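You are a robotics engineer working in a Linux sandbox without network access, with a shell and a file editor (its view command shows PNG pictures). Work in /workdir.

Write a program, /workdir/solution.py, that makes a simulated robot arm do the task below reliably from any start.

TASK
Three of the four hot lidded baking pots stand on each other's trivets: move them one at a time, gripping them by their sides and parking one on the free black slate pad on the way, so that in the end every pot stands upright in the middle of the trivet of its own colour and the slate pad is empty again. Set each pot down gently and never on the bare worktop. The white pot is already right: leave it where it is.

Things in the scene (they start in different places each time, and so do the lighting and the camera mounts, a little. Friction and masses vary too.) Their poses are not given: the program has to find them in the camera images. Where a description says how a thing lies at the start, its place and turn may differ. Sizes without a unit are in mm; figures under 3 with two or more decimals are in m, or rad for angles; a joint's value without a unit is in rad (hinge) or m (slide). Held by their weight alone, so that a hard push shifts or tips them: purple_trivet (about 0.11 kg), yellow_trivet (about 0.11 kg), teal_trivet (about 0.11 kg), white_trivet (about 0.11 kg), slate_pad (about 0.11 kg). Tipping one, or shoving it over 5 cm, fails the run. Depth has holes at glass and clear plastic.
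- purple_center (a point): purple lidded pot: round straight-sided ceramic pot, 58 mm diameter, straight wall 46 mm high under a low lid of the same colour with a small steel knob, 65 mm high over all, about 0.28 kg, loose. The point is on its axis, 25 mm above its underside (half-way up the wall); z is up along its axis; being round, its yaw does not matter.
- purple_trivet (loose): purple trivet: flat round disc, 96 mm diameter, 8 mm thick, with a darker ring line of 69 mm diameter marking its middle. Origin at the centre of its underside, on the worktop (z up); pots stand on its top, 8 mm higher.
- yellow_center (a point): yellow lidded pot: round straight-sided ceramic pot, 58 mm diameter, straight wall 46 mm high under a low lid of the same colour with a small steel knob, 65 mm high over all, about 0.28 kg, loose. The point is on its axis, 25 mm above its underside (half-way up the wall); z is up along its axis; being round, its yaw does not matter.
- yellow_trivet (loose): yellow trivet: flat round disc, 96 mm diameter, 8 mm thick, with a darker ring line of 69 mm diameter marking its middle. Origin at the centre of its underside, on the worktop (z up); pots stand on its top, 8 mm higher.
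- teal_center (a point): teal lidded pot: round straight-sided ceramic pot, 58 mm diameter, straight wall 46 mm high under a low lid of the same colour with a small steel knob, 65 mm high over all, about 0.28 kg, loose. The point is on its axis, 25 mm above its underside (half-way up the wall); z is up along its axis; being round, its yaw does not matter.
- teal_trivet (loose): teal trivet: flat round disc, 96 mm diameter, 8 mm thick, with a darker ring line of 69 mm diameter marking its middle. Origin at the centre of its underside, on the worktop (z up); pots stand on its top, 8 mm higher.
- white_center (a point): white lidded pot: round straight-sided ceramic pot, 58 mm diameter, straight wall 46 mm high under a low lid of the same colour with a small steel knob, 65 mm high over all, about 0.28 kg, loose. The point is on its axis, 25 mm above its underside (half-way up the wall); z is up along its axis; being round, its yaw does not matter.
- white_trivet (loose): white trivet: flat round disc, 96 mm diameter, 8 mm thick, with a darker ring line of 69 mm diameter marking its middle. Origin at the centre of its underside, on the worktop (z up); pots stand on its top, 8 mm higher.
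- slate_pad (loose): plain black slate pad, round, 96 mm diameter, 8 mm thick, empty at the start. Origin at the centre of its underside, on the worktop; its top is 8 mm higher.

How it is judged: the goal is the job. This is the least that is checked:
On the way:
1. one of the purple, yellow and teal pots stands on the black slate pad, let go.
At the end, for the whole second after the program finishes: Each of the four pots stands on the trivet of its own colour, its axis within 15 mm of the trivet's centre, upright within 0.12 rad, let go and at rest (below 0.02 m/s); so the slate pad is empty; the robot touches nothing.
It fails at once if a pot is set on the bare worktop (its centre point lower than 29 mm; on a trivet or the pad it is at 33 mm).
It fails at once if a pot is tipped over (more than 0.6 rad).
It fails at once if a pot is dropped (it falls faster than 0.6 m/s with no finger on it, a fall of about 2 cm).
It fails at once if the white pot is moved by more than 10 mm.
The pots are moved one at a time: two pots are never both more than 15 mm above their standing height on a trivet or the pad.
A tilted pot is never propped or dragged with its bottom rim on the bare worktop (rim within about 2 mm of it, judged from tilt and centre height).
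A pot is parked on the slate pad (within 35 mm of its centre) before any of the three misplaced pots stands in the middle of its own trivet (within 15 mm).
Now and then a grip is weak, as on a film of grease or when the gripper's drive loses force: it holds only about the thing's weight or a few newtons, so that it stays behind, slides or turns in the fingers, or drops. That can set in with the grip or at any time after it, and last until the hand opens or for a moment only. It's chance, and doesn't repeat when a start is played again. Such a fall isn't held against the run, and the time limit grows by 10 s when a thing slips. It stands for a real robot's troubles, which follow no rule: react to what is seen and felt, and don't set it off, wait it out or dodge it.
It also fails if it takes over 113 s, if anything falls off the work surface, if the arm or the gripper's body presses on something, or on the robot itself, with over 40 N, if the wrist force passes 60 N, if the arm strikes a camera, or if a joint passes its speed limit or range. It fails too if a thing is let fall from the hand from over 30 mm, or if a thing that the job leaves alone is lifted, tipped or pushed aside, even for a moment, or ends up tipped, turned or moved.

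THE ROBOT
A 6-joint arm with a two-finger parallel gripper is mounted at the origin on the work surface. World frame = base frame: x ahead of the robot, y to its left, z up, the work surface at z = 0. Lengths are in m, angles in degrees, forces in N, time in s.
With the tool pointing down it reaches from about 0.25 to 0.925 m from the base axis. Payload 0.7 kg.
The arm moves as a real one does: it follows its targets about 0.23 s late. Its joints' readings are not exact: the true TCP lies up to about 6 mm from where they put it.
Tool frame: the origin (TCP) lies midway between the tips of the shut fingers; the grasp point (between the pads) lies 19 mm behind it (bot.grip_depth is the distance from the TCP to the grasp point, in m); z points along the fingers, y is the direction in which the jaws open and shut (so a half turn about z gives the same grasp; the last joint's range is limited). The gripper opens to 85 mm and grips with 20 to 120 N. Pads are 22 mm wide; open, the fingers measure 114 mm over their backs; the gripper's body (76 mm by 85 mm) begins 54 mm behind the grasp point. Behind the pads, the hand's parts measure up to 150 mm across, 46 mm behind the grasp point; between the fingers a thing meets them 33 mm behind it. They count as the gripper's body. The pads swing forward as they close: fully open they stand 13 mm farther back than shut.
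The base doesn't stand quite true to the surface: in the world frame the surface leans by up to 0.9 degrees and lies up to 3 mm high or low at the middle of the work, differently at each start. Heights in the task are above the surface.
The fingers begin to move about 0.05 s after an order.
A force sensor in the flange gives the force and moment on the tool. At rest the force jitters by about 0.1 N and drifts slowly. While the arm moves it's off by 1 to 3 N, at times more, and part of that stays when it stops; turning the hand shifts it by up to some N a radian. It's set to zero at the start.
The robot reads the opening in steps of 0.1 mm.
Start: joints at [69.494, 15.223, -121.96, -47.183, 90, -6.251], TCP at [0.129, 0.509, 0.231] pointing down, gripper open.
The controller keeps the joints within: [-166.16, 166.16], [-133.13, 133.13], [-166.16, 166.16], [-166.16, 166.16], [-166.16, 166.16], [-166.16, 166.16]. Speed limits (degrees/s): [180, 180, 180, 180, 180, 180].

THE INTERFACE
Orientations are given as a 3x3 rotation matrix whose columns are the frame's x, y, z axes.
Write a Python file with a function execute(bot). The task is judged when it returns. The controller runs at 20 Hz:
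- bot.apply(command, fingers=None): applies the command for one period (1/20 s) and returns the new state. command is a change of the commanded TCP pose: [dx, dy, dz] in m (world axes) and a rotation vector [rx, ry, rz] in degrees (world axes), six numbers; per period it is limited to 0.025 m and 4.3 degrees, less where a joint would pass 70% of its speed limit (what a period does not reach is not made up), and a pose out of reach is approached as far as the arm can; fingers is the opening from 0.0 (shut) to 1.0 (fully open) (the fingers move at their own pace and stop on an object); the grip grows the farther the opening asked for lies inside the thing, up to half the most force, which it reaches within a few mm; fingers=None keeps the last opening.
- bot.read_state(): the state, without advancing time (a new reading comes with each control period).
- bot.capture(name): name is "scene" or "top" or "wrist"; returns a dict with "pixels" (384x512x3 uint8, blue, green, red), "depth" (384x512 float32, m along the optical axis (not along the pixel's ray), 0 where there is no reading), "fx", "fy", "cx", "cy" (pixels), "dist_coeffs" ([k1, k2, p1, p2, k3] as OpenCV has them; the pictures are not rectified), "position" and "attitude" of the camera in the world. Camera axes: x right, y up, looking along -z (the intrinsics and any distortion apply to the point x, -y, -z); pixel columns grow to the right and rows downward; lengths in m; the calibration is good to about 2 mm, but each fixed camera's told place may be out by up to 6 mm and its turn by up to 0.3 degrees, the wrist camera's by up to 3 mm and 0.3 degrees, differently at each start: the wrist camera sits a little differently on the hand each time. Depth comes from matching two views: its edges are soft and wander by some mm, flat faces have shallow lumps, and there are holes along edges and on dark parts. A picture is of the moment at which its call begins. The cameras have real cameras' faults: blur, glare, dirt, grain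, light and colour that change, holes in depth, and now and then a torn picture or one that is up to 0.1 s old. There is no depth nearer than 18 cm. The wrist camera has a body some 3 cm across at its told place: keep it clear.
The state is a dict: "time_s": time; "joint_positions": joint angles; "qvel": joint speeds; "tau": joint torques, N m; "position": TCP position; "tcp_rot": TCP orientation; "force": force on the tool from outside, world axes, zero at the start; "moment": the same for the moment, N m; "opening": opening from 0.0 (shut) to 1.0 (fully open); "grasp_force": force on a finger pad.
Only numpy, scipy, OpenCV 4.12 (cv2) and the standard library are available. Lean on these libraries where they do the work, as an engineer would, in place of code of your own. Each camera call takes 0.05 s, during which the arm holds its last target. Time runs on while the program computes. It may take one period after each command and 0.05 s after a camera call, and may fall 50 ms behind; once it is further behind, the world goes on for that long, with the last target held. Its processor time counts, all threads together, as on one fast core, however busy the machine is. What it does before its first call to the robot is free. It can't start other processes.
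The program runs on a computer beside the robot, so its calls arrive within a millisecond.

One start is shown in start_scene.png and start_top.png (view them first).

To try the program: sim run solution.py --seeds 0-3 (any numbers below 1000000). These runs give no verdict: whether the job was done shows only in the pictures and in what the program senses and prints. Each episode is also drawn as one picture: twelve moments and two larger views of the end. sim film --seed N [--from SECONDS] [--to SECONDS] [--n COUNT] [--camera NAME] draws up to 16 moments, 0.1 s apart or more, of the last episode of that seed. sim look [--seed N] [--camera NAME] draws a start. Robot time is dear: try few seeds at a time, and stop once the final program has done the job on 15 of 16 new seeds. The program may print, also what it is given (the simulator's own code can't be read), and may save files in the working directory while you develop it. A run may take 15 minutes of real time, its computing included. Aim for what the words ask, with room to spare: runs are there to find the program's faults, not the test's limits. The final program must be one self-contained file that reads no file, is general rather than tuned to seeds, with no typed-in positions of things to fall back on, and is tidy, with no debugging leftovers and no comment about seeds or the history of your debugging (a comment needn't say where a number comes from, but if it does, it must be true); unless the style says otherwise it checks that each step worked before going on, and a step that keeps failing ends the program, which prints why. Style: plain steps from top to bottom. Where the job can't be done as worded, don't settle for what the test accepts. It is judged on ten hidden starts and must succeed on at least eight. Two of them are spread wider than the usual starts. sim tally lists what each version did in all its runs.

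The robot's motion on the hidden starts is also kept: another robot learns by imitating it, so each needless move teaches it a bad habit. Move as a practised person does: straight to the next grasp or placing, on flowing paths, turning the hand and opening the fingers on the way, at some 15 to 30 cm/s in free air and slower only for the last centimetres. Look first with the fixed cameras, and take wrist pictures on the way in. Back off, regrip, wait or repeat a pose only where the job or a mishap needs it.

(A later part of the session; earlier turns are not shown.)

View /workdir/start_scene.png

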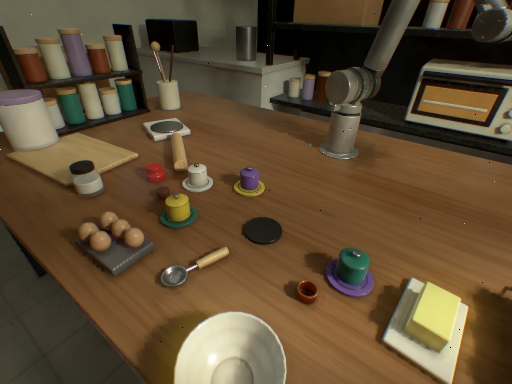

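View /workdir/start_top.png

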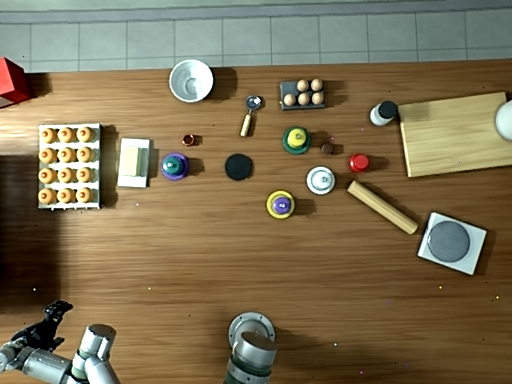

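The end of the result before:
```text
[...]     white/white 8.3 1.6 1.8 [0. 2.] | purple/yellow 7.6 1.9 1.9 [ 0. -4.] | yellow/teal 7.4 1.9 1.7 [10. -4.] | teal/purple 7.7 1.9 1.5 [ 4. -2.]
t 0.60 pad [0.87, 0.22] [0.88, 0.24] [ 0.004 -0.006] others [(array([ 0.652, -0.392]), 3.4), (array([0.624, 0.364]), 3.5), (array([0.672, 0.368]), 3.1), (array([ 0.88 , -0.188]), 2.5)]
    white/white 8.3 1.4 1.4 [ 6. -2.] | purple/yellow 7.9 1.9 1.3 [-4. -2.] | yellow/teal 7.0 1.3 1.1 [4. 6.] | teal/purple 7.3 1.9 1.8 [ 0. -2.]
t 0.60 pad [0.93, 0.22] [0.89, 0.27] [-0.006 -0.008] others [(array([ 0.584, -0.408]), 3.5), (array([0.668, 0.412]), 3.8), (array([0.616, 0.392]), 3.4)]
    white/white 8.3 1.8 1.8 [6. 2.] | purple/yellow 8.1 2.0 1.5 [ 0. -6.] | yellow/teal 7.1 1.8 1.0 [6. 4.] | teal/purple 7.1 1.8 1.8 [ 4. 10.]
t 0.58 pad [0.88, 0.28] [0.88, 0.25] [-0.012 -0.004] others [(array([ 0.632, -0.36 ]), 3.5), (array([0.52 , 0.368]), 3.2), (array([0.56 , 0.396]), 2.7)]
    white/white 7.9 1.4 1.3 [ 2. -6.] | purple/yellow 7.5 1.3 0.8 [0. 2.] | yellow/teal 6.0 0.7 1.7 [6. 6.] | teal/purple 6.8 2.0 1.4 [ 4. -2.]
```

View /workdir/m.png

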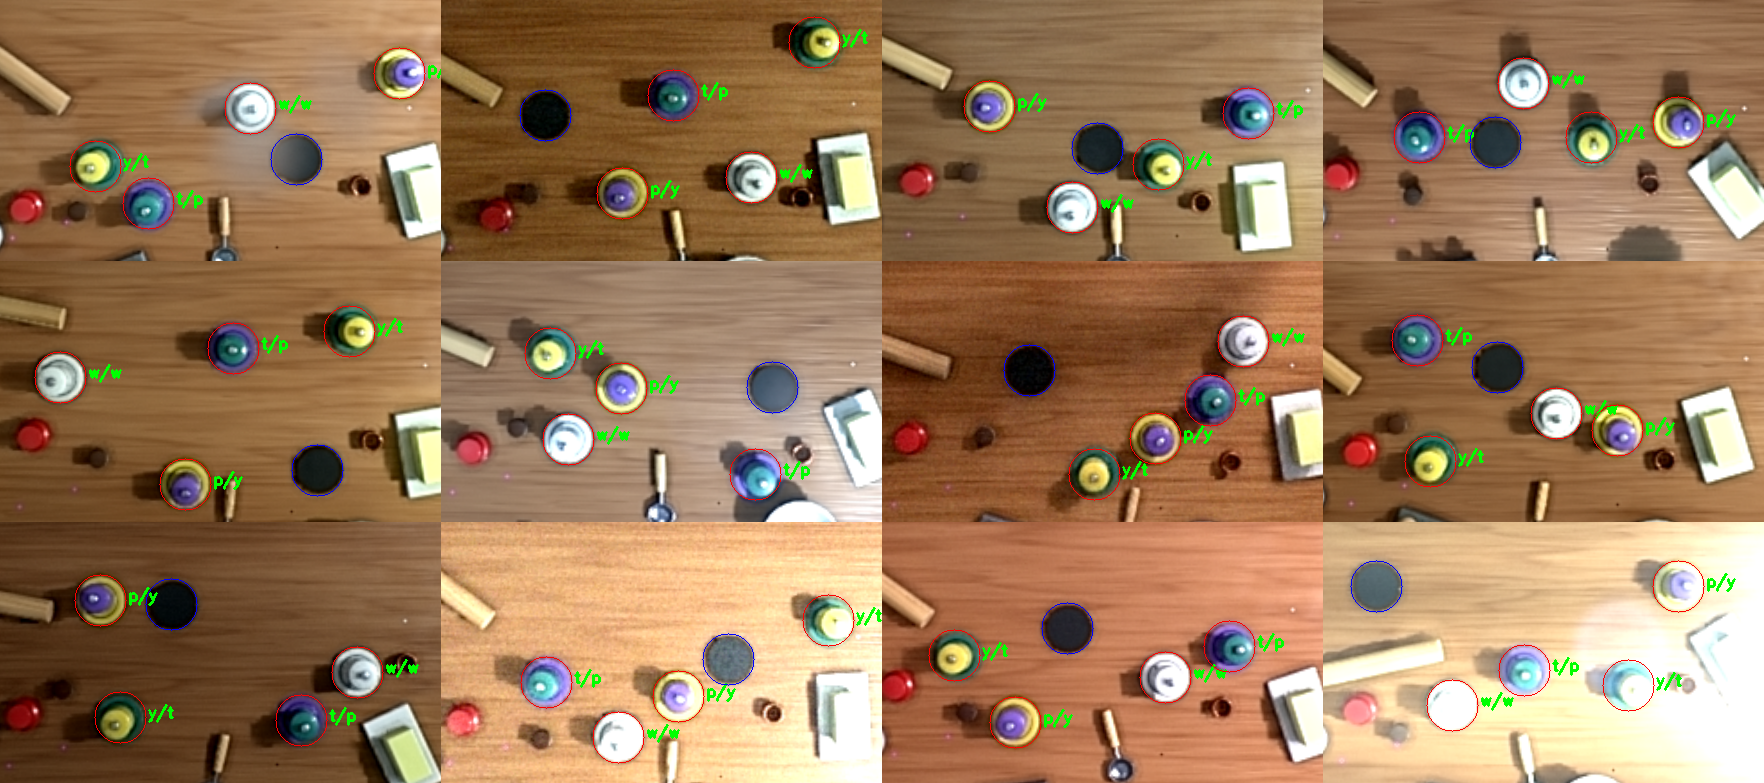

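```bash
cd /workdir; cat > rec.py <<'E'

import pickle, time, traceback
_execute = execute
class Rec:
    def __init__(s, b): s.b=b; s.log=[]; s.shots=[]; s.grip_depth=b.grip_depth
    def apply(s, c, fingers=None):
        st=s.b.apply(c, fingers); s.log.append((np.array(c),fingers,st)); return st
    def read_state(s): return s.b.read_state()
    def capture(s, n):
        st=s.b.read_state(); c=s.b.capture(n); s.shots.append((n,st,c)); return c
def execute(bot):
    r=Rec(bot)
    try: _execute(r)
    except Exception: print(traceback.format_exc())
    f='/workdir/data/r_%d.pkl'%(time.time()*1000); print(f)
    pickle.dump((r.log,r.shots),open(f,'wb'))
E
cat > ex.py <<'E'
def execute(bot):
    V=[steady_view(bot,n) for n in('top','scene')];H=merged_heights(V);P=find_pots(V,H);pad=find_pad(V[0],H)
    st=bot.read_state();cmd=np.r_[st['position'],np.degrees(np.arctan2(st['tcp_rot'][1,0],st['tcp_rot'][0,0]))]
    def go(g,T,f=None,snap=0):
        a=cmd.copy();n=int(T*20)
        for i in range(1,n+1):
            u=i/n;p=a+(g-a)*(3*u*u-2*u**3);d=p-cmd;cmd[:]=p
            bot.apply([*d[:3],0,0,d[3]],f)
            if snap and i%snap==0: bot.capture('wrist')
    pot=P['purple'][0];print(P,pad)
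    go(np.r_[pot,.16,30],1.5,snap=5);go(cmd.copy(),.6)
    v=View(bot.capture('wrist'),4);z=v.worktop_z(pot)
    c,s=v.find_circle(np.r_[pot,z+.056],.029,.022);m=v.find_circle(np.r_[pot,z+.008],.048,.022);print(z,V[0].worktop_z(pot),c,s,m)
    if np.linalg.norm(c-m[0])>.012: return
    go(np.r_[c,z+.029,30],1.3,snap=4);go(cmd.copy(),.5)
    go(cmd.copy(),1,.5);bot.capture('wrist')
    go(np.r_[c,z+.12,30],1,snap=5)
    pad=pad+m[0]-P['purple'][2]
    go(np.r_[pad,z+.08,30],1.5,snap=4);go(cmd.copy(),.5)
    v=View(bot.capture('wrist'),4);z2=z+V[0].worktop_z(pad)-V[0].worktop_z(pot);print(z2,v.plane is not None and v.worktop_z(pad))
    print(v.find_circle(np.r_[pad,z2+.008],.048,.02))
    go(np.r_[pad,z2+.036,30],.8,snap=5);go(cmd.copy(),.4);f0=bot.read_state()['force'][2]
    for i in range(40):
        cmd[2]-=.0005
        if bot.apply([0,0,-.0005,0,0,0])['force'][2]>f0+3:break
    go(cmd.copy(),.6);go(cmd.copy(),.7,1.);bot.capture('wrist')
    go(cmd+[0,0,.1,0],1,snap=5)
E
cat part1.py ex.py rec.py > dev.py; sim run dev.py --seeds 0; cat > show.py <<'E'
import pickle,glob,sys,numpy as np,cv2
np.set_printoptions(precision=1,suppress=True,linewidth=200)
f=sys.argv[1] if len(sys.argv)>1 else sorted(glob.glob('data/r_*'))[-1]
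t0,t1=map(float,sys.argv[2:4]) if len(sys.argv)>3 else (0,1e9)
log,shots=pickle.load(open(f,'rb'))
c=shots[0][1]['position'].copy()
for d,g,s in log:
    c=c+d[:3]
    if t0<=s['time_s']<=t1: print('%.2f'%s['time_s'],c*1e3,s['position']*1e3,s['force'],g and round(g,2),'%.1f %.0f'%(s['opening']*85,s['grasp_force']))
I=[]
for n,s,c in shots:
    if n=='wrist' and t0<=s['time_s']<=t1:
        im=c['pixels'].copy();im[:96,:128]=(c['depth'][::4,::4,None]>0)*255;cv2.putText(im,'%.2f z%.0f'%(s['time_s'],s['position'][2]*1e3),(140,25),0,.8,(255,0,0),2);I.append(cv2.resize(im,(320,240)))
I=I[:36]
while len(I)%6:I.append(I[0]*0)
if I: cv2.imwrite('m.png',np.vstack([np.hstack(I[i:i+6]) for i in range(0,len(I),6)]))
E
python3 show.py
```

View /workdir/m.png

```text
seed 0: ran (15.72 s, 0.17 s of it while the program computed)
  peaks (forces smoothed over 0.04 s; joint_speed as a share of its limit): {'wrist_N': 7.69, 'joint_speed': 0.17}
  printed:
    {'white': (array([0.476, 0.06 ]), 'white', array([0.476, 0.06 ])), 'purple': (array([0.404, 0.364]), 'yellow', array([0.406, 0.358])), 'yellow': (array([ 0.592, -0.252]), 'teal', array([ 0.592, -0.25 ])), 'teal': (array([ 0.672, -0.144]), 'purple', array([ 0.666, -0.144]))} [0.578 0.152]
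    0.003768361917627844 0.007012989948067547 [0.395 0.356] 0.7096951 (array([0.396, 0.355]), np.float32(0.7588327))
    0.001646105039972234 0.0016510963233528908
    (array([0.569, 0.152]), np.float32(0.4755004))
    /workdir/data/r_1799217143680.pkl
seed 0 drawn, picture: /workdir/pics/film_13_0.png
1 run
0.45 [130.1 508.1 230.6] [129.2 508.5 230.8] [ 0.1 -0.   0.1] None 85.0 0
0.50 [132.7 506.7 229.9] [129.2 508.5 230.8] [-0.  -0.1  0. ] None 85.0 0
0.55 [136.9 504.5 228.8] [129.2 508.5 230.8] [-0.1 -0.2 -0.1] None 85.0 0
0.60 [142.5 501.5 227.4] [129.3 508.5 230.8] [-0.6 -0.1  0. ] None 85.0 0
0.65 [149.5 497.8 225.6] [130.5 508.4 230.9] [-0.8  0.5  0.1] None 85.0 0
0.75 [157.8 493.5 223.4] [137.5 506.6 230.8] [-0.7  0.2  0.6] None 85.0 0
0.80 [167.1 488.6 221. ] [141.5 504.1 229.6] [-0.6  0.6 -0.1] None 85.0 0
0.85 [177.4 483.2 218.4] [145.9 501.4 228.4] [-0.2 -0.2  0.2] None 85.0 0
0.90 [188.5 477.3 215.5] [151.6 498.3 227.1] [-0.7  0.2 -0.2] None 85.0 0
0.95 [200.4 471.1 212.4] [158.7 494.5 225.8] [-0.6 -0.3 -0.3] None 85.0 0
1.05 [212.9 464.5 209.2] [176.3 485.6 222.7] [ 0.9 -0.1  0.1] None 85.0 0
1.10 [225.9 457.7 205.9] [184.7 481.2 220.8] [ 0.8 -0.1 -0.3] None 85.0 0
1.15 [239.3 450.6 202.4] [193.  476.8 218.7] [ 0.9 -0.  -0. ] None 85.0 0
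1.20 [252.9 443.5 198.9] [202.2 472.1 216.5] [ 1.4  0.7 -0.3] None 85.0 0
1.25 [266.6 436.3 195.4] [212.7 466.8 213.9] [ 0.6 -0.2  0.3] None 85.0 0
1.35 [280.3 429.1 191.9] [236.2 454.8 207.8] [ 2.  -0.3 -1.1] None 85.0 0
1.40 [293.9 421.9 188.4] [246.8 449.  204.9] [ 2.2  0.4 -0.6] None 85.0 0
1.45 [307.3 414.9 184.9] [256.8 443.7 202.4] [ 1.8 -1.4 -0.1] None 85.0 0
1.50 [320.3 408.  181.6] [267.5 438.2 199.8] [ 2.1  0.3 -0. ] None 85.0 0
1.55 [332.8 401.5 178.4] [279.  432.3 196.9] [ 2.2 -0.3  0.1] None 85.0 0
1.65 [344.6 395.2 175.3] [302.6 419.2 190.2] [ 4.1 -0.7  0.3] None 85.0 0
1.70 [355.8 389.4 172.4] [312.5 412.9 186.8] [ 3.4 -1.7 -0.2] None 85.0 0
1.75 [366.1 383.9 169.8] [321.3 407.  183.6] [ 3.4 -0.8 -0.5] None 85.0 0
1.80 [375.4 379.  167.4] [330.2 401.3 180.5] [ 2.8 -1.8 -0.5] None 85.0 0
1.85 [383.6 374.7 165.3] [339.8 395.9 177.8] [ 4.1 -2.  -0.5] None 85.0 0
1.95 [390.7 371.  163.4] [359.  385.9 172.9] [ 5.5 -2.2 -0.6] None 85.0 0
2.00 [396.3 368.1 162. ] [366.9 381.6 170.8] [ 4.2 -2.7 -0.3] None 85.0 0
2.05 [400.5 365.8 160.9] [373.7 378.1 169. ] [ 5.  -2.7 -0.2] None 85.0 0
2.10 [403.1 364.5 160.2] [380.3 375.1 167.4] [ 4.1 -2.7  0.1] None 85.0 0
2.15 [404. 364. 160.] [386.4 372.4 165.8] [ 4.1 -2.2 -0.5] None 85.0 0
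2.25 [404. 364. 160.] [395.6 368.  163. ] [ 4.7 -3.   0.2] None 85.0 0
2.30 [404. 364. 160.] [398.5 366.6 162. ] [ 4.5 -2.4 -0. ] None 85.0 0
2.35 [404. 364. 160.] [400.4 365.7 161.4] [ 4.8 -3.3 -0.5] None 85.0 0
2.40 [404. 364. 160.] [401.7 365.1 161. ] [ 4.4 -2.8 -0.6] None 85.0 0
2.45 [404. 364. 160.] [402.4 364.9 160.9] [ 4.4 -2.7 -0.3] None 85.0 0
2.50 [404. 364. 160.] [402.9 364.7 160.8] [ 4.4 -3.1 -0.3] None 85.0 0
2.55 [404. 364. 160.] [403.2 364.6 160.7] [ 4.5 -3.1 -0.4] None 85.0 0
2.60 [404. 364. 160.] [403.5 364.6 160.7] [ 4.5 -3.  -0.2] None 85.0 0
2.65 [404. 364. 160.] [403.6 364.6 160.7] [ 4.9 -3.  -0.3] None 85.0 0
2.70 [404. 364. 160.] [403.7 364.5 160.7] [ 4.6 -2.9 -0.4] None 85.0 0
2.75 [404. 364. 160.] [403.8 364.5 160.6] [ 4.4 -3.  -0.3] None 85.0 0
2.80 [404. 364. 160.] [403.9 364.5 160.6] [ 4.7 -3.1 -0.3] None 85.0 0
2.90 [404.  364.  159.5] [404.  364.4 160.6] [ 4.8 -3.2 -0.2] None 85.0 0
2.95 [403.9 363.9 157.9] [404.  364.4 160.5] [ 4.6 -3.  -0.3] None 85.0 0
3.00 [403.7 363.7 155.3] [404.1 364.4 160.5] [ 4.6 -3.4 -0.2] None 85.0 0
3.05 [403.4 363.5 151.9] [404.4 364.5 160.3] [ 4.9 -3.1 -0.1] None 85.0 0
3.15 [403.1 363.2 147.7] [405.5 365.3 158.9] [ 4.8 -3.3 -0.4] None 85.0 0
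3.20 [402.8 362.9 142.8] [406.1 365.7 157.7] [ 4.7 -3.3  0.4] None 85.0 0
3.25 [402.4 362.6 137.3] [406.1 365.7 155.8] [ 5.  -3.2  1. ] None 85.0 0
3.30 [402.  362.2 131.3] [405.6 365.3 152.9] [ 4.7 -3.1  0.2] None 85.0 0
3.40 [401.5 361.8 124.8] [404.2 364.2 144.4] [ 4.3 -3.2  0.5] None 85.0 0
3.45 [401.  361.4 118. ] [403.4 363.6 139.9] [ 4.3 -3.   0.5] None 85.0 0
3.50 [400.5 360.9 111. ] [403.  363.2 135.6] [ 4.8 -2.6  0.1] None 85.0 0
3.55 [400.  360.5 103.7] [402.7 362.9 131.1] [ 4.8 -3.3  0. ] None 85.0 0
3.65 [399.5 360.   96.4] [402.  362.3 120.1] [ 4.4 -2.9 -0.2] None 85.0 0
3.70 [399.  359.5  89.1] [401.3 361.7 114.4] [ 4.6 -3.2 -0. ] None 85.0 0
3.75 [398.5 359.1  81.8] [401.  361.4 109.4] [ 4.6 -2.9 -0.3] None 85.0 0
3.80 [398.  358.6  74.8] [400.8 361.2 104.1] [ 4.9 -3.4  0.7] None 85.0 0
3.90 [397.5 358.2  68. ] [400.  360.5  91.8] [ 4.9 -3.3 -0.5] None 85.0 0
3.95 [397.  357.8  61.5] [399.3 359.9  85.9] [ 4.5 -2.9 -0.4] None 85.0 0
4.00 [396.6 357.4  55.5] [398.9 359.6  80.7] [ 4.1 -2.5  0.1] None 85.0 0
4.05 [396.2 357.1  50. ] [398.7 359.4  75.5] [ 4.8 -2.9  0.2] None 85.0 0
4.15 [395.9 356.8  45.1] [397.9 358.7  64.4] [ 4.8 -2.9 -0.1] None 85.0 0
4.20 [395.6 356.5  40.9] [397.3 358.2  59.3] [ 4.9 -3.2  0.2] None 85.0 0
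4.25 [395.3 356.3  37.5] [396.9 357.8  55.1] [ 5.1 -3.5  0.4] None 85.0 0
4.30 [395.2 356.1  34.9] [396.7 357.6  51.1] [ 5.  -3.1 -0. ] None 85.0 0
4.40 [395.  356.   33.3] [396.  357.1  43.6] [ 4.2 -2.9 -0.1] None 85.0 0
4.45 [395.  356.   32.8] [395.7 356.8  40.6] [ 5.  -2.9 -0.5] None 85.0 0
4.50 [395.  356.   32.8] [395.4 356.6  38.3] [ 4.9 -3.2  0.1] None 85.0 0
4.55 [395.  356.   32.8] [395.3 356.5  36.6] [ 4.9 -2.8  0.1] None 85.0 0
4.60 [395.  356.   32.8] [395.2 356.4  35.4] [ 4.9 -2.9  0.1] None 85.0 0
4.65 [395.  356.   32.8] [395.2 356.4  34.7] [ 4.6 -3.  -0. ] None 85.0 0
4.70 [395.  356.   32.8] [395.2 356.4  34.2] [ 4.4 -2.9  0.2] None 85.0 0
4.75 [395.  356.   32.8] [395.2 356.4  34. ] [ 4.5 -3.3  0.4] None 85.0 0
4.80 [395.  356.   32.8] [395.2 356.4  33.8] [ 4.6 -3.   0. ] None 85.0 0
4.85 [395.  356.   32.8] [395.2 356.4  33.7] [ 4.6 -3.3  0.1] None 85.0 0
4.90 [395.  356.   32.8] [395.2 356.4  33.7] [ 4.6 -3.   0.1] None 85.0 0
4.95 [395.  356.   32.8] [395.2 356.4  33.6] [ 4.6 -2.9  0. ] None 85.0 0
5.00 [395.  356.   32.8] [395.2 356.4  33.5] [ 4.4 -3.   0.2] 0.5 85.0 0
5.05 [395.  356.   32.8] [395.2 356.4  33.5] [ 4.4 -3.1  0.2] 0.5 79.4 0
5.10 [395.  356.   32.8] [395.2 356.4  33.5] [ 4.5 -3.1 -0. ] 0.5 72.8 0
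5.15 [395.  356.   32.8] [395.2 356.3  33.4] [ 4.3 -3.1  0. ] 0.5 65.9 0
5.20 [395.  356.   32.8] [395.2 356.3  33.4] [ 4.3 -3.1 -0.1] 0.5 58.8 0
5.25 [395.  356.   32.8] [395.8 356.7  34. ] [ 4.  -3.4  0.1] 0.5 55.9 65
5.30 [395.  356.   32.8] [395.8 356.7  34. ] [ 5.  -2.8  1.9] 0.5 55.9 65
5.35 [395.  356.   32.8] [395.8 356.7  34. ] [ 5.1 -2.7  1.8] 0.5 55.9 65
5.40 [395.  356.   32.8] [395.8 356.7  34. ] [ 4.8 -2.8  1.4] 0.5 55.9 65
5.45 [395.  356.   32.8] [395.8 356.7  34. ] [ 5.1 -2.6  1.2] 0.5 55.9 65
5.50 [395.  356.   32.8] [395.8 356.7  34. ] [ 5.  -2.7  0.9] 0.5 55.9 65
5.55 [395.  356.   32.8] [395.8 356.7  34. ] [ 5.2 -2.8  1.4] 0.5 55.9 65
5.60 [395.  356.   32.8] [395.8 356.7  34. ] [ 5.  -2.9  1. ] 0.5 55.9 65
5.65 [395.  356.   32.8] [395.8 356.7  34. ] [ 5.  -2.6  1.3] 0.5 55.9 65
5.70 [395.  356.   32.8] [395.8 356.7  34. ] [ 4.9 -2.5  1.1] 0.5 55.9 65
5.75 [395.  356.   32.8] [395.8 356.7  34. ] [ 5.2 -2.7  1. ] 0.5 55.9 65
5.80 [395.  356.   32.8] [395.8 356.7  34. ] [ 5.1 -2.6  1.1] 0.5 55.9 65
5.85 [395.  356.   32.8] [395.8 356.7  34. ] [ 5.1 -2.7  1.1] 0.5 55.9 65
5.90 [395.  356.   32.8] [395.8 356.7  34. ] [ 5.1 -2.6  1.2] 0.5 55.9 65
5.95 [395.  356.   32.8] [395.8 356.7  34. ] [ 5.2 -2.7  1.1] 0.5 55.9 65
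6.05 [395.  356.   33.4] [395.8 356.7  33.9] [ 5.  -2.8 -0.7] None 56.1 59
6.10 [395.  356.   35.3] [395.8 356.7  33.9] [ 5.  -2.5 -0.7] None 56.1 59
6.15 [395.  356.   38.3] [395.8 356.7  33.9] [ 5.2 -2.8 -0.9] None 56.1 59
6.20 [395.  356.   42.2] [395.8 356.7  33.9] [ 5.8 -2.3  3.9] None 56.1 58
6.25 [395. 356.  47.] [395.5 356.5  33.9] [ 5.8 -2.2  4.2] None 56.1 58
6.35 [395.  356.   52.4] [393.3 354.9  35.4] [ 4.4 -3.1 -4.3] None 56.1 57
6.40 [395.  356.   58.4] [393.4 355.   38.3] [ 4.7 -3.1 -4.3] None 56.1 57
6.45 [395.  356.   64.8] [393.6 355.1  41.9] [ 4.7 -2.7 -4.3] None 56.1 57
6.50 [395.  356.   71.5] [393.6 355.1  46. ] [ 4.1 -3.2 -4.5] None 56.1 57
6.55 [395.  356.   78.3] [393.5 355.1  50.8] [ 4.1 -3.4 -4.5] None 56.1 57
6.65 [395.  356.   85.1] [393.1 354.8  62.1] [ 5.1 -3.2 -3.9] None 56.1 57
6.70 [395.  356.   91.7] [392.9 354.6  67.4] [ 5.6 -2.8 -3.3] None 56.1 57
6.75 [395.  356.   98.1] [392.8 354.5  72.2] [ 4.5 -3.1 -3.9] None 56.1 57
6.80 [395.  356.  104.1] [392.9 354.6  77.3] [ 4.3 -3.  -4.3] None 56.1 57
6.85 [395.  356.  109.6] [393.  354.7  82.9] [ 5.4 -3.  -3.7] None 56.1 57
6.95 [395.  356.  114.3] [393.1 354.8  94.4] [ 4.2 -3.2 -3.2] None 56.1 57
7.00 [395.  356.  118.2] [393.4 355.   99.7] [ 4.5 -2.9 -3.6] None 56.1 57
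7.05 [395.  356.  121.2] [393.7 355.2 104.1] [ 4.6 -3.4 -3.4] None 56.1 57
7.10 [395.  356.  123.1] [393.9 355.3 108.2] [ 4.6 -2.6 -3.4] None 56.1 57
7.15 [395.  356.  123.8] [394.2 355.5 112.2] [ 4.7 -2.9 -3.2] None 56.1 57
7.25 [395.6 355.3 123.6] [394.7 355.9 118.7] [ 4.7 -3.1 -4.2] None 56.1 57
7.30 [397.2 353.4 123.3] [394.9 356.1 120.8] [ 4.8 -3.4 -3.7] None 56.1 57
7.35 [399.9 350.2 122.7] [395.  356.  122.1] [ 4.8 -2.9 -3.4] None 56.1 57
7.40 [403.4 345.9 121.8] [395.4 355.5 122.7] [ 4.4 -2.9 -3.4] None 56.1 57
7.50 [407.8 340.7 120.8] [398.  352.5 122.9] [ 4.7 -2.6 -3.3] None 56.1 57
7.55 [413.  334.5 119.6] [399.9 350.4 122.9] [ 4.7 -2.2 -3.5] None 56.1 57
7.60 [418.9 327.5 118.3] [402.1 347.9 122.9] [ 4.4 -2.2 -3.9] None 56.1 57
7.65 [425.4 319.7 116.8] [405.  344.5 122.9] [ 3.8 -2.6 -3.8] None 56.1 57
7.75 [432.4 311.3 115.1] [414.  335.4 122.9] [ 4.4 -2.8 -2.9] None 56.1 57
7.80 [439.9 302.3 113.4] [418.5 330.3 121.9] [ 4.7 -2.4 -3.2] None 56.1 57
7.85 [447.7 292.9 111.6] [422.7 325.1 120.6] [ 4.7 -2.3 -3.1] None 56.1 57
7.90 [455.9 283.1 109.7] [427.5 319.  118.9] [ 4.3 -1.4 -3. ] None 56.1 57
8.00 [464.3 273.1 107.8] [438.5 303.9 114.9] [ 4.2 -3.2 -3.6] None 56.1 57
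8.05 [472.9 262.8 105.8] [444.1 296.6 113.2] [ 4.5 -2.5 -4.2] None 56.1 57
8.10 [481.5 252.5 103.8] [449.8 289.8 111.9] [ 4.4 -2.2 -3.2] None 56.1 57
8.15 [490.1 242.2 101.8] [456.1 282.4 110.5] [ 3.5 -2.8 -3.5] None 56.1 57
8.25 [498.7 231.9  99.8] [470.5 265.5 107.3] [ 5.1 -3.9 -3.5] None 56.1 58
8.30 [507.1 221.9  97.9] [477.1 257.5 105.7] [ 5.2 -3.3 -3.6] None 56.1 59
8.35 [515.3 212.1  96. ] [483.2 250.  104.2] [ 3.8 -3.5 -3.2] None 56.1 59
8.40 [523.2 202.7  94.1] [489.8 242.2 102.7] [ 4.  -2.6 -3. ] None 56.1 59
8.50 [530.6 193.7  92.4] [504.5 225.3  99.8] [ 5.2 -2.9 -3.7] None 56.1 59
8.55 [537.7 185.3  90.8] [511.1 217.6  98.4] [ 4.8 -3.3 -3.8] None 56.1 59
8.60 [544.1 177.6  89.3] [517.1 210.5  97.2] [ 4.7 -3.5 -4. ] None 56.1 59
8.65 [550.  170.5  87.9] [523.3 203.5  96.1] [ 4.4 -3.9 -3.9] None 56.1 59
8.75 [555.2 164.3  86.7] [535.5 188.8  93.3] [ 5.7 -3.1 -3.5] None 56.1 59
8.80 [559.6 159.1  85.7] [540.7 182.5  91.9] [ 5.3 -3.1 -3.8] None 56.1 59
8.85 [563.2 154.8  84.9] [545.1 177.   90.6] [ 4.1 -2.7 -4. ] None 56.1 59
8.90 [565.8 151.6  84.3] [549.4 171.8  89.4] [ 4.5 -3.5 -3.9] None 56.1 59
9.00 [567.4 149.7  83.9] [557.3 162.4  87.2] [ 4.7 -3.7 -3.1] None 56.1 59
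9.05 [568.  149.   83.8] [560.3 158.8  86.4] [ 4.3 -3.7 -3.7] None 56.1 59
9.10 [568.  149.   83.8] [562.6 155.9  85.7] [ 4.5 -3.1 -3.8] None 56.1 59
9.15 [568.  149.   83.8] [564.4 153.7  85.2] [ 5.  -3.  -3.5] None 56.1 59
9.20 [568.  149.   83.8] [565.7 152.2  84.9] [ 4.9 -3.4 -3.5] None 56.1 59
9.25 [568.  149.   83.8] [566.5 151.2  84.7] [ 4.6 -3.  -3.2] None 56.1 59
9.30 [568.  149.   83.8] [567.1 150.6  84.5] [ 4.6 -3.1 -3.3] None 56.1 59
9.35 [568.  149.   83.8] [567.4 150.2  84.5] [ 5.  -2.9 -3.5] None 56.1 59
9.40 [568.  149.   83.8] [567.6 150.   84.4] [ 4.7 -2.8 -3.5] None 56.1 59
9.45 [568.  149.   83.8] [567.8 149.9  84.4] [ 4.6 -2.8 -3.6] None 56.1 59
9.50 [568.  149.   83.8] [567.9 149.8  84.4] [ 4.5 -2.8 -3.7] None 56.1 59
9.55 [568.  149.   83.8] [567.9 149.7  84.4] [ 4.6 -2.8 -3.6] None 56.1 59
9.65 [568.  149.   83.3] [568.  149.6  84.4] [ 4.5 -3.1 -3.4] None 56.1 59
9.70 [568.  149.   81.8] [568.  149.5  84.3] [ 4.5 -3.1 -3.4] None 56.1 59
9.75 [568.  149.   79.5] [568.  149.5  84.2] [ 4.4 -3.3 -3.3] None 56.1 59
9.80 [568.  149.   76.6] [567.9 149.4  83.7] [ 4.7 -2.9 -3.1] None 56.1 59
9.85 [568.  149.   73.1] [567.6 149.3  82.6] [ 4.7 -3.  -2.8] None 56.1 59
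9.95 [568.  149.   69.2] [568.3 149.4  79.6] [ 4.6 -3.1 -2.9] None 56.1 59
10.00 [568. 149.  65.] [568.6 149.4  77.7] [ 4.4 -3.1 -3.5] None 56.1 59
10.05 [568.  149.   60.7] [569.  149.5  75.7] [ 4.3 -2.5 -3.2] None 56.1 59
10.10 [568.  149.   56.4] [569.6 149.6  73.4] [ 4.9 -2.9 -2.5] None 56.1 59
10.15 [568.  149.   52.2] [570.  149.6  70.6] [ 5.  -2.5 -3.1] None 56.1 59
10.25 [568.  149.   48.4] [570.3 149.7  63.4] [ 4.4 -2.9 -3. ] None 56.1 59
10.30 [568.  149.   44.9] [569.6 149.5  59.5] [ 4.9 -3.3 -3.2] None 56.1 59
10.35 [568.  149.   41.9] [569.2 149.5  56.2] [ 4.5 -3.6 -3.5] None 56.1 59
10.40 [568.  149.   39.6] [569.  149.4  53.1] [ 4.6 -2.6 -3.2] None 56.1 59
10.45 [568.  149.   38.2] [568.8 149.4  50. ] [ 4.6 -2.5 -3.6] None 56.1 59
10.55 [568.  149.   37.7] [568.4 149.4  44.3] [ 4.8 -3.  -3.3] None 56.1 59
10.60 [568.  149.   37.7] [568.2 149.3  42.2] [ 5.1 -3.2 -3.2] None 56.1 59
10.65 [568.  149.   37.7] [568.1 149.3  40.7] [ 5.1 -3.3 -3.2] None 56.1 59
10.70 [568.  149.   37.7] [568.1 149.3  39.7] [ 5.2 -3.1 -3.1] None 56.1 59
10.75 [568.  149.   37.7] [568.2 149.3  39.1] [ 4.5 -3.1 -3.1] None 56.1 59
10.80 [568.  149.   37.7] [568.2 149.3  38.9] [ 4.6 -3.1 -3.1] None 56.1 59
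10.85 [568.  149.   37.7] [568.2 149.3  38.7] [ 4.6 -3.  -3.1] None 56.1 59
10.90 [568.  149.   37.7] [568.3 149.3  38.6] [ 4.7 -2.9 -2.8] None 56.1 59
10.95 [568.  149.   37.7] [568.3 149.3  38.5] [ 4.7 -2.9 -3. ] None 56.1 59
11.00 [568.  149.   37.2] [568.3 149.3  38.5] [ 4.9 -2.9 -3.3] None 56.1 59
11.05 [568.  149.   36.7] [568.2 149.3  38.4] [ 4.8 -2.9 -3.1] None 56.1 59
11.10 [568.  149.   36.2] [568.2 149.3  38.3] [ 4.6 -3.3 -3.1] None 56.1 59
11.15 [568.  149.   35.7] [568.3 149.3  38.1] [ 4.5 -3.  -3.3] None 56.1 59
11.20 [568.  149.   35.2] [568.2 149.3  37.8] [ 4.5 -2.9 -3.3] None 56.1 59
11.25 [568.  149.   34.7] [568.2 149.3  37.3] [ 4.5 -3.1 -3.3] None 56.1 59
11.30 [568.  149.   34.2] [568.2 149.3  36.8] [ 4.3 -3.2 -3.2] None 56.1 59
11.35 [568.  149.   33.7] [568.1 149.3  36.3] [ 4.2 -3.  -3.5] None 56.1 59
11.40 [568.  149.   33.2] [568.1 149.3  35.8] [ 4.3 -3.1 -3.2] None 56.1 59
11.45 [568.  149.   32.7] [568.1 149.3  35.3] [ 4.4 -3.  -3.6] None 56.1 59
11.50 [568.  149.   32.2] [568.1 149.3  34.8] [ 4.5 -2.9 -3.8] None 56.1 59
11.55 [568.  149.   31.7] [568.1 149.3  34.3] [ 4.8 -2.7 -3.3] None 56.1 59
11.60 [568.  149.   31.2] [568.1 149.3  33.8] [ 4.5 -2.9 -3.2] None 56.1 59
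11.65 [568.  149.   30.7] [568.1 149.3  33.3] [ 4.7 -2.8 -3. ] None 56.1 59
11.70 [568.  149.   30.2] [568.1 149.3  32.8] [ 4.7 -3.1 -3.3] None 56.1 59
11.75 [568.  149.   29.7] [568.  149.3  32.3] [ 4.9 -3.4 -3.2] None 56.1 59
11.80 [568.  149.   29.2] [568.3 149.3  32.1] [ 4.1 -3.   1.6] None 56.1 59
11.85 [568.  149.   29.2] [568.6 149.4  32.1] [ 3.8 -3.7  3.1] None 56.1 60
11.90 [568.  149.   29.2] [568.8 149.4  31.9] [ 4.5 -4.3  4.4] None 56.1 60
11.95 [568.  149.   29.2] [568.9 149.4  31.7] [ 4.8 -4.7  5.9] None 56.1 61
12.00 [568.  149.   29.2] [569.  149.4  31.5] [ 4.5 -4.5  6.6] None 56.1 61
12.05 [568.  149.   29.2] [569.  149.4  31.4] [ 4.3 -4.3  6.4] None 56.1 61
12.10 [568.  149.   29.2] [569.  149.4  31.3] [ 4.4 -4.3  6.6] None 56.1 61
12.15 [568.  149.   29.2] [569.  149.4  31.3] [ 4.7 -4.   6.5] None 56.1 61
12.20 [568.  149.   29.2] [569.1 149.4  31.2] [ 4.7 -3.8  6.7] None 56.1 62
12.25 [568.  149.   29.2] [569.1 149.4  31.2] [ 4.5 -3.8  6.8] None 56.1 62
12.30 [568.  149.   29.2] [569.1 149.4  31.2] [ 4.5 -3.7  6.3] None 56.1 62
12.35 [568.  149.   29.2] [569.1 149.5  31.2] [ 4.4 -3.9  6.8] None 56.1 62
12.40 [568.  149.   29.2] [569.1 149.4  31.2] [ 4.2 -3.8  7. ] None 56.1 62
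12.45 [568.  149.   29.2] [569.1 149.4  31.2] [ 4.2 -3.9  7. ] 1.0 56.1 62
12.50 [568.  149.   29.2] [568.9 149.4  30.8] [ 5.9 -2.9  1.4] 1.0 61.8 0
12.55 [568.  149.   29.2] [568.7 149.4  30.3] [ 5.1 -2.9  0.4] 1.0 68.9 0
12.60 [568.  149.   29.2] [568.6 149.4  30.1] [ 5.2 -2.9  0.1] 1.0 75.7 0
12.65 [568.  149.   29.2] [568.6 149.4  30. ] [ 5.1 -2.9  0.2] 1.0 82.1 0
12.70 [568.  149.   29.2] [568.5 149.4  29.9] [ 5.1 -2.9  0.1] 1.0 84.9 0
12.75 [568.  149.   29.2] [568.5 149.4  29.9] [ 4.9 -3.   0.4] 1.0 85.0 0
12.80 [568.  149.   29.2] [568.4 149.3  29.8] [ 5.1 -2.7  0.2] 1.0 85.0 0
12.85 [568.  149.   29.2] [568.3 149.3  29.7] [ 5.  -2.9  0.2] 1.0 85.0 0
12.90 [568.  149.   29.2] [568.2 149.3  29.7] [ 5.2 -2.8  0.3] 1.0 85.0 0
12.95 [568.  149.   29.2] [568.2 149.3  29.6] [ 5.  -3.1  0.1] 1.0 85.0 0
13.00 [568.  149.   29.2] [568.1 149.3  29.6] [ 5.3 -3.1  0.1] 1.0 85.0 0
13.05 [568.  149.   29.2] [568.1 149.3  29.6] [ 5.2 -3.1  0.2] 1.0 85.0 0
13.10 [568.  149.   29.2] [568.1 149.3  29.6] [ 5.3 -3.   0. ] 1.0 85.0 0
13.20 [568.  149.   29.9] [568.  149.3  29.5] [ 5.3 -3.   0.4] None 85.0 0
13.25 [568. 149.  32.] [568.  149.3  29.5] [ 5.2 -3.1  0.3] None 85.0 0
13.30 [568.  149.   35.2] [567.9 149.3  29.4] [ 5.2 -3.4 -0.1] None 85.0 0
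13.35 [568.  149.   39.6] [567.5 149.2  29.2] [ 5.  -3.1  0.6] None 85.0 0
13.40 [568.  149.   44.8] [566.9 149.1  28.8] [ 4.4 -3.  -0.5] None 85.0 0
13.50 [568.  149.   50.8] [566.4 149.   32.4] [ 4.5 -2.7 -0.6] None 85.0 0
13.55 [568.  149.   57.3] [566.8 149.1  36.1] [ 4.7 -2.7 -0.6] None 85.0 0
13.60 [568.  149.   64.4] [567.1 149.1  40. ] [ 4.8 -3.2 -0.9] None 85.0 0
13.65 [568.  149.   71.7] [567.1 149.1  44.5] [ 4.3 -3.2 -1.2] None 85.0 0
13.70 [568.  149.   79.2] [567.  149.1  49.7] [ 4.8 -3.2 -0.9] None 85.0 0
13.80 [568.  149.   86.6] [566.6 149.   62. ] [ 4.4 -3.7  0.3] None 85.0 0
13.85 [568. 149.  94.] [566.4 149.   67.9] [ 4.2 -2.9  0.4] None 85.0 0
13.90 [568. 149. 101.] [566.3 149.   73.3] [ 3.9 -3.2 -0.4] None 85.0 0
13.95 [568.  149.  107.6] [566.5 149.   79. ] [ 3.7 -3.  -0.2] None 85.0 0
14.00 [568.  149.  113.5] [566.7 149.1  85.1] [ 5.  -2.6 -0. ] None 85.0 0
14.10 [568.  149.  118.8] [566.9 149.1  97.8] [ 4.4 -2.8  0.7] None 85.0 0
14.15 [568.  149.  123.1] [567.2 149.2 103.6] [ 4.6 -2.3 -0.1] None 85.0 0
14.20 [568.  149.  126.4] [567.4 149.2 108.4] [ 4.6 -2.9 -0.3] None 85.0 0
14.25 [568.  149.  128.4] [567.5 149.2 112.8] [ 4.9 -3.  -0.3] None 85.0 0
14.30 [568.  149.  129.2] [567.6 149.2 116.9] [ 4.7 -2.9 -0.2] None 85.0 0
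```

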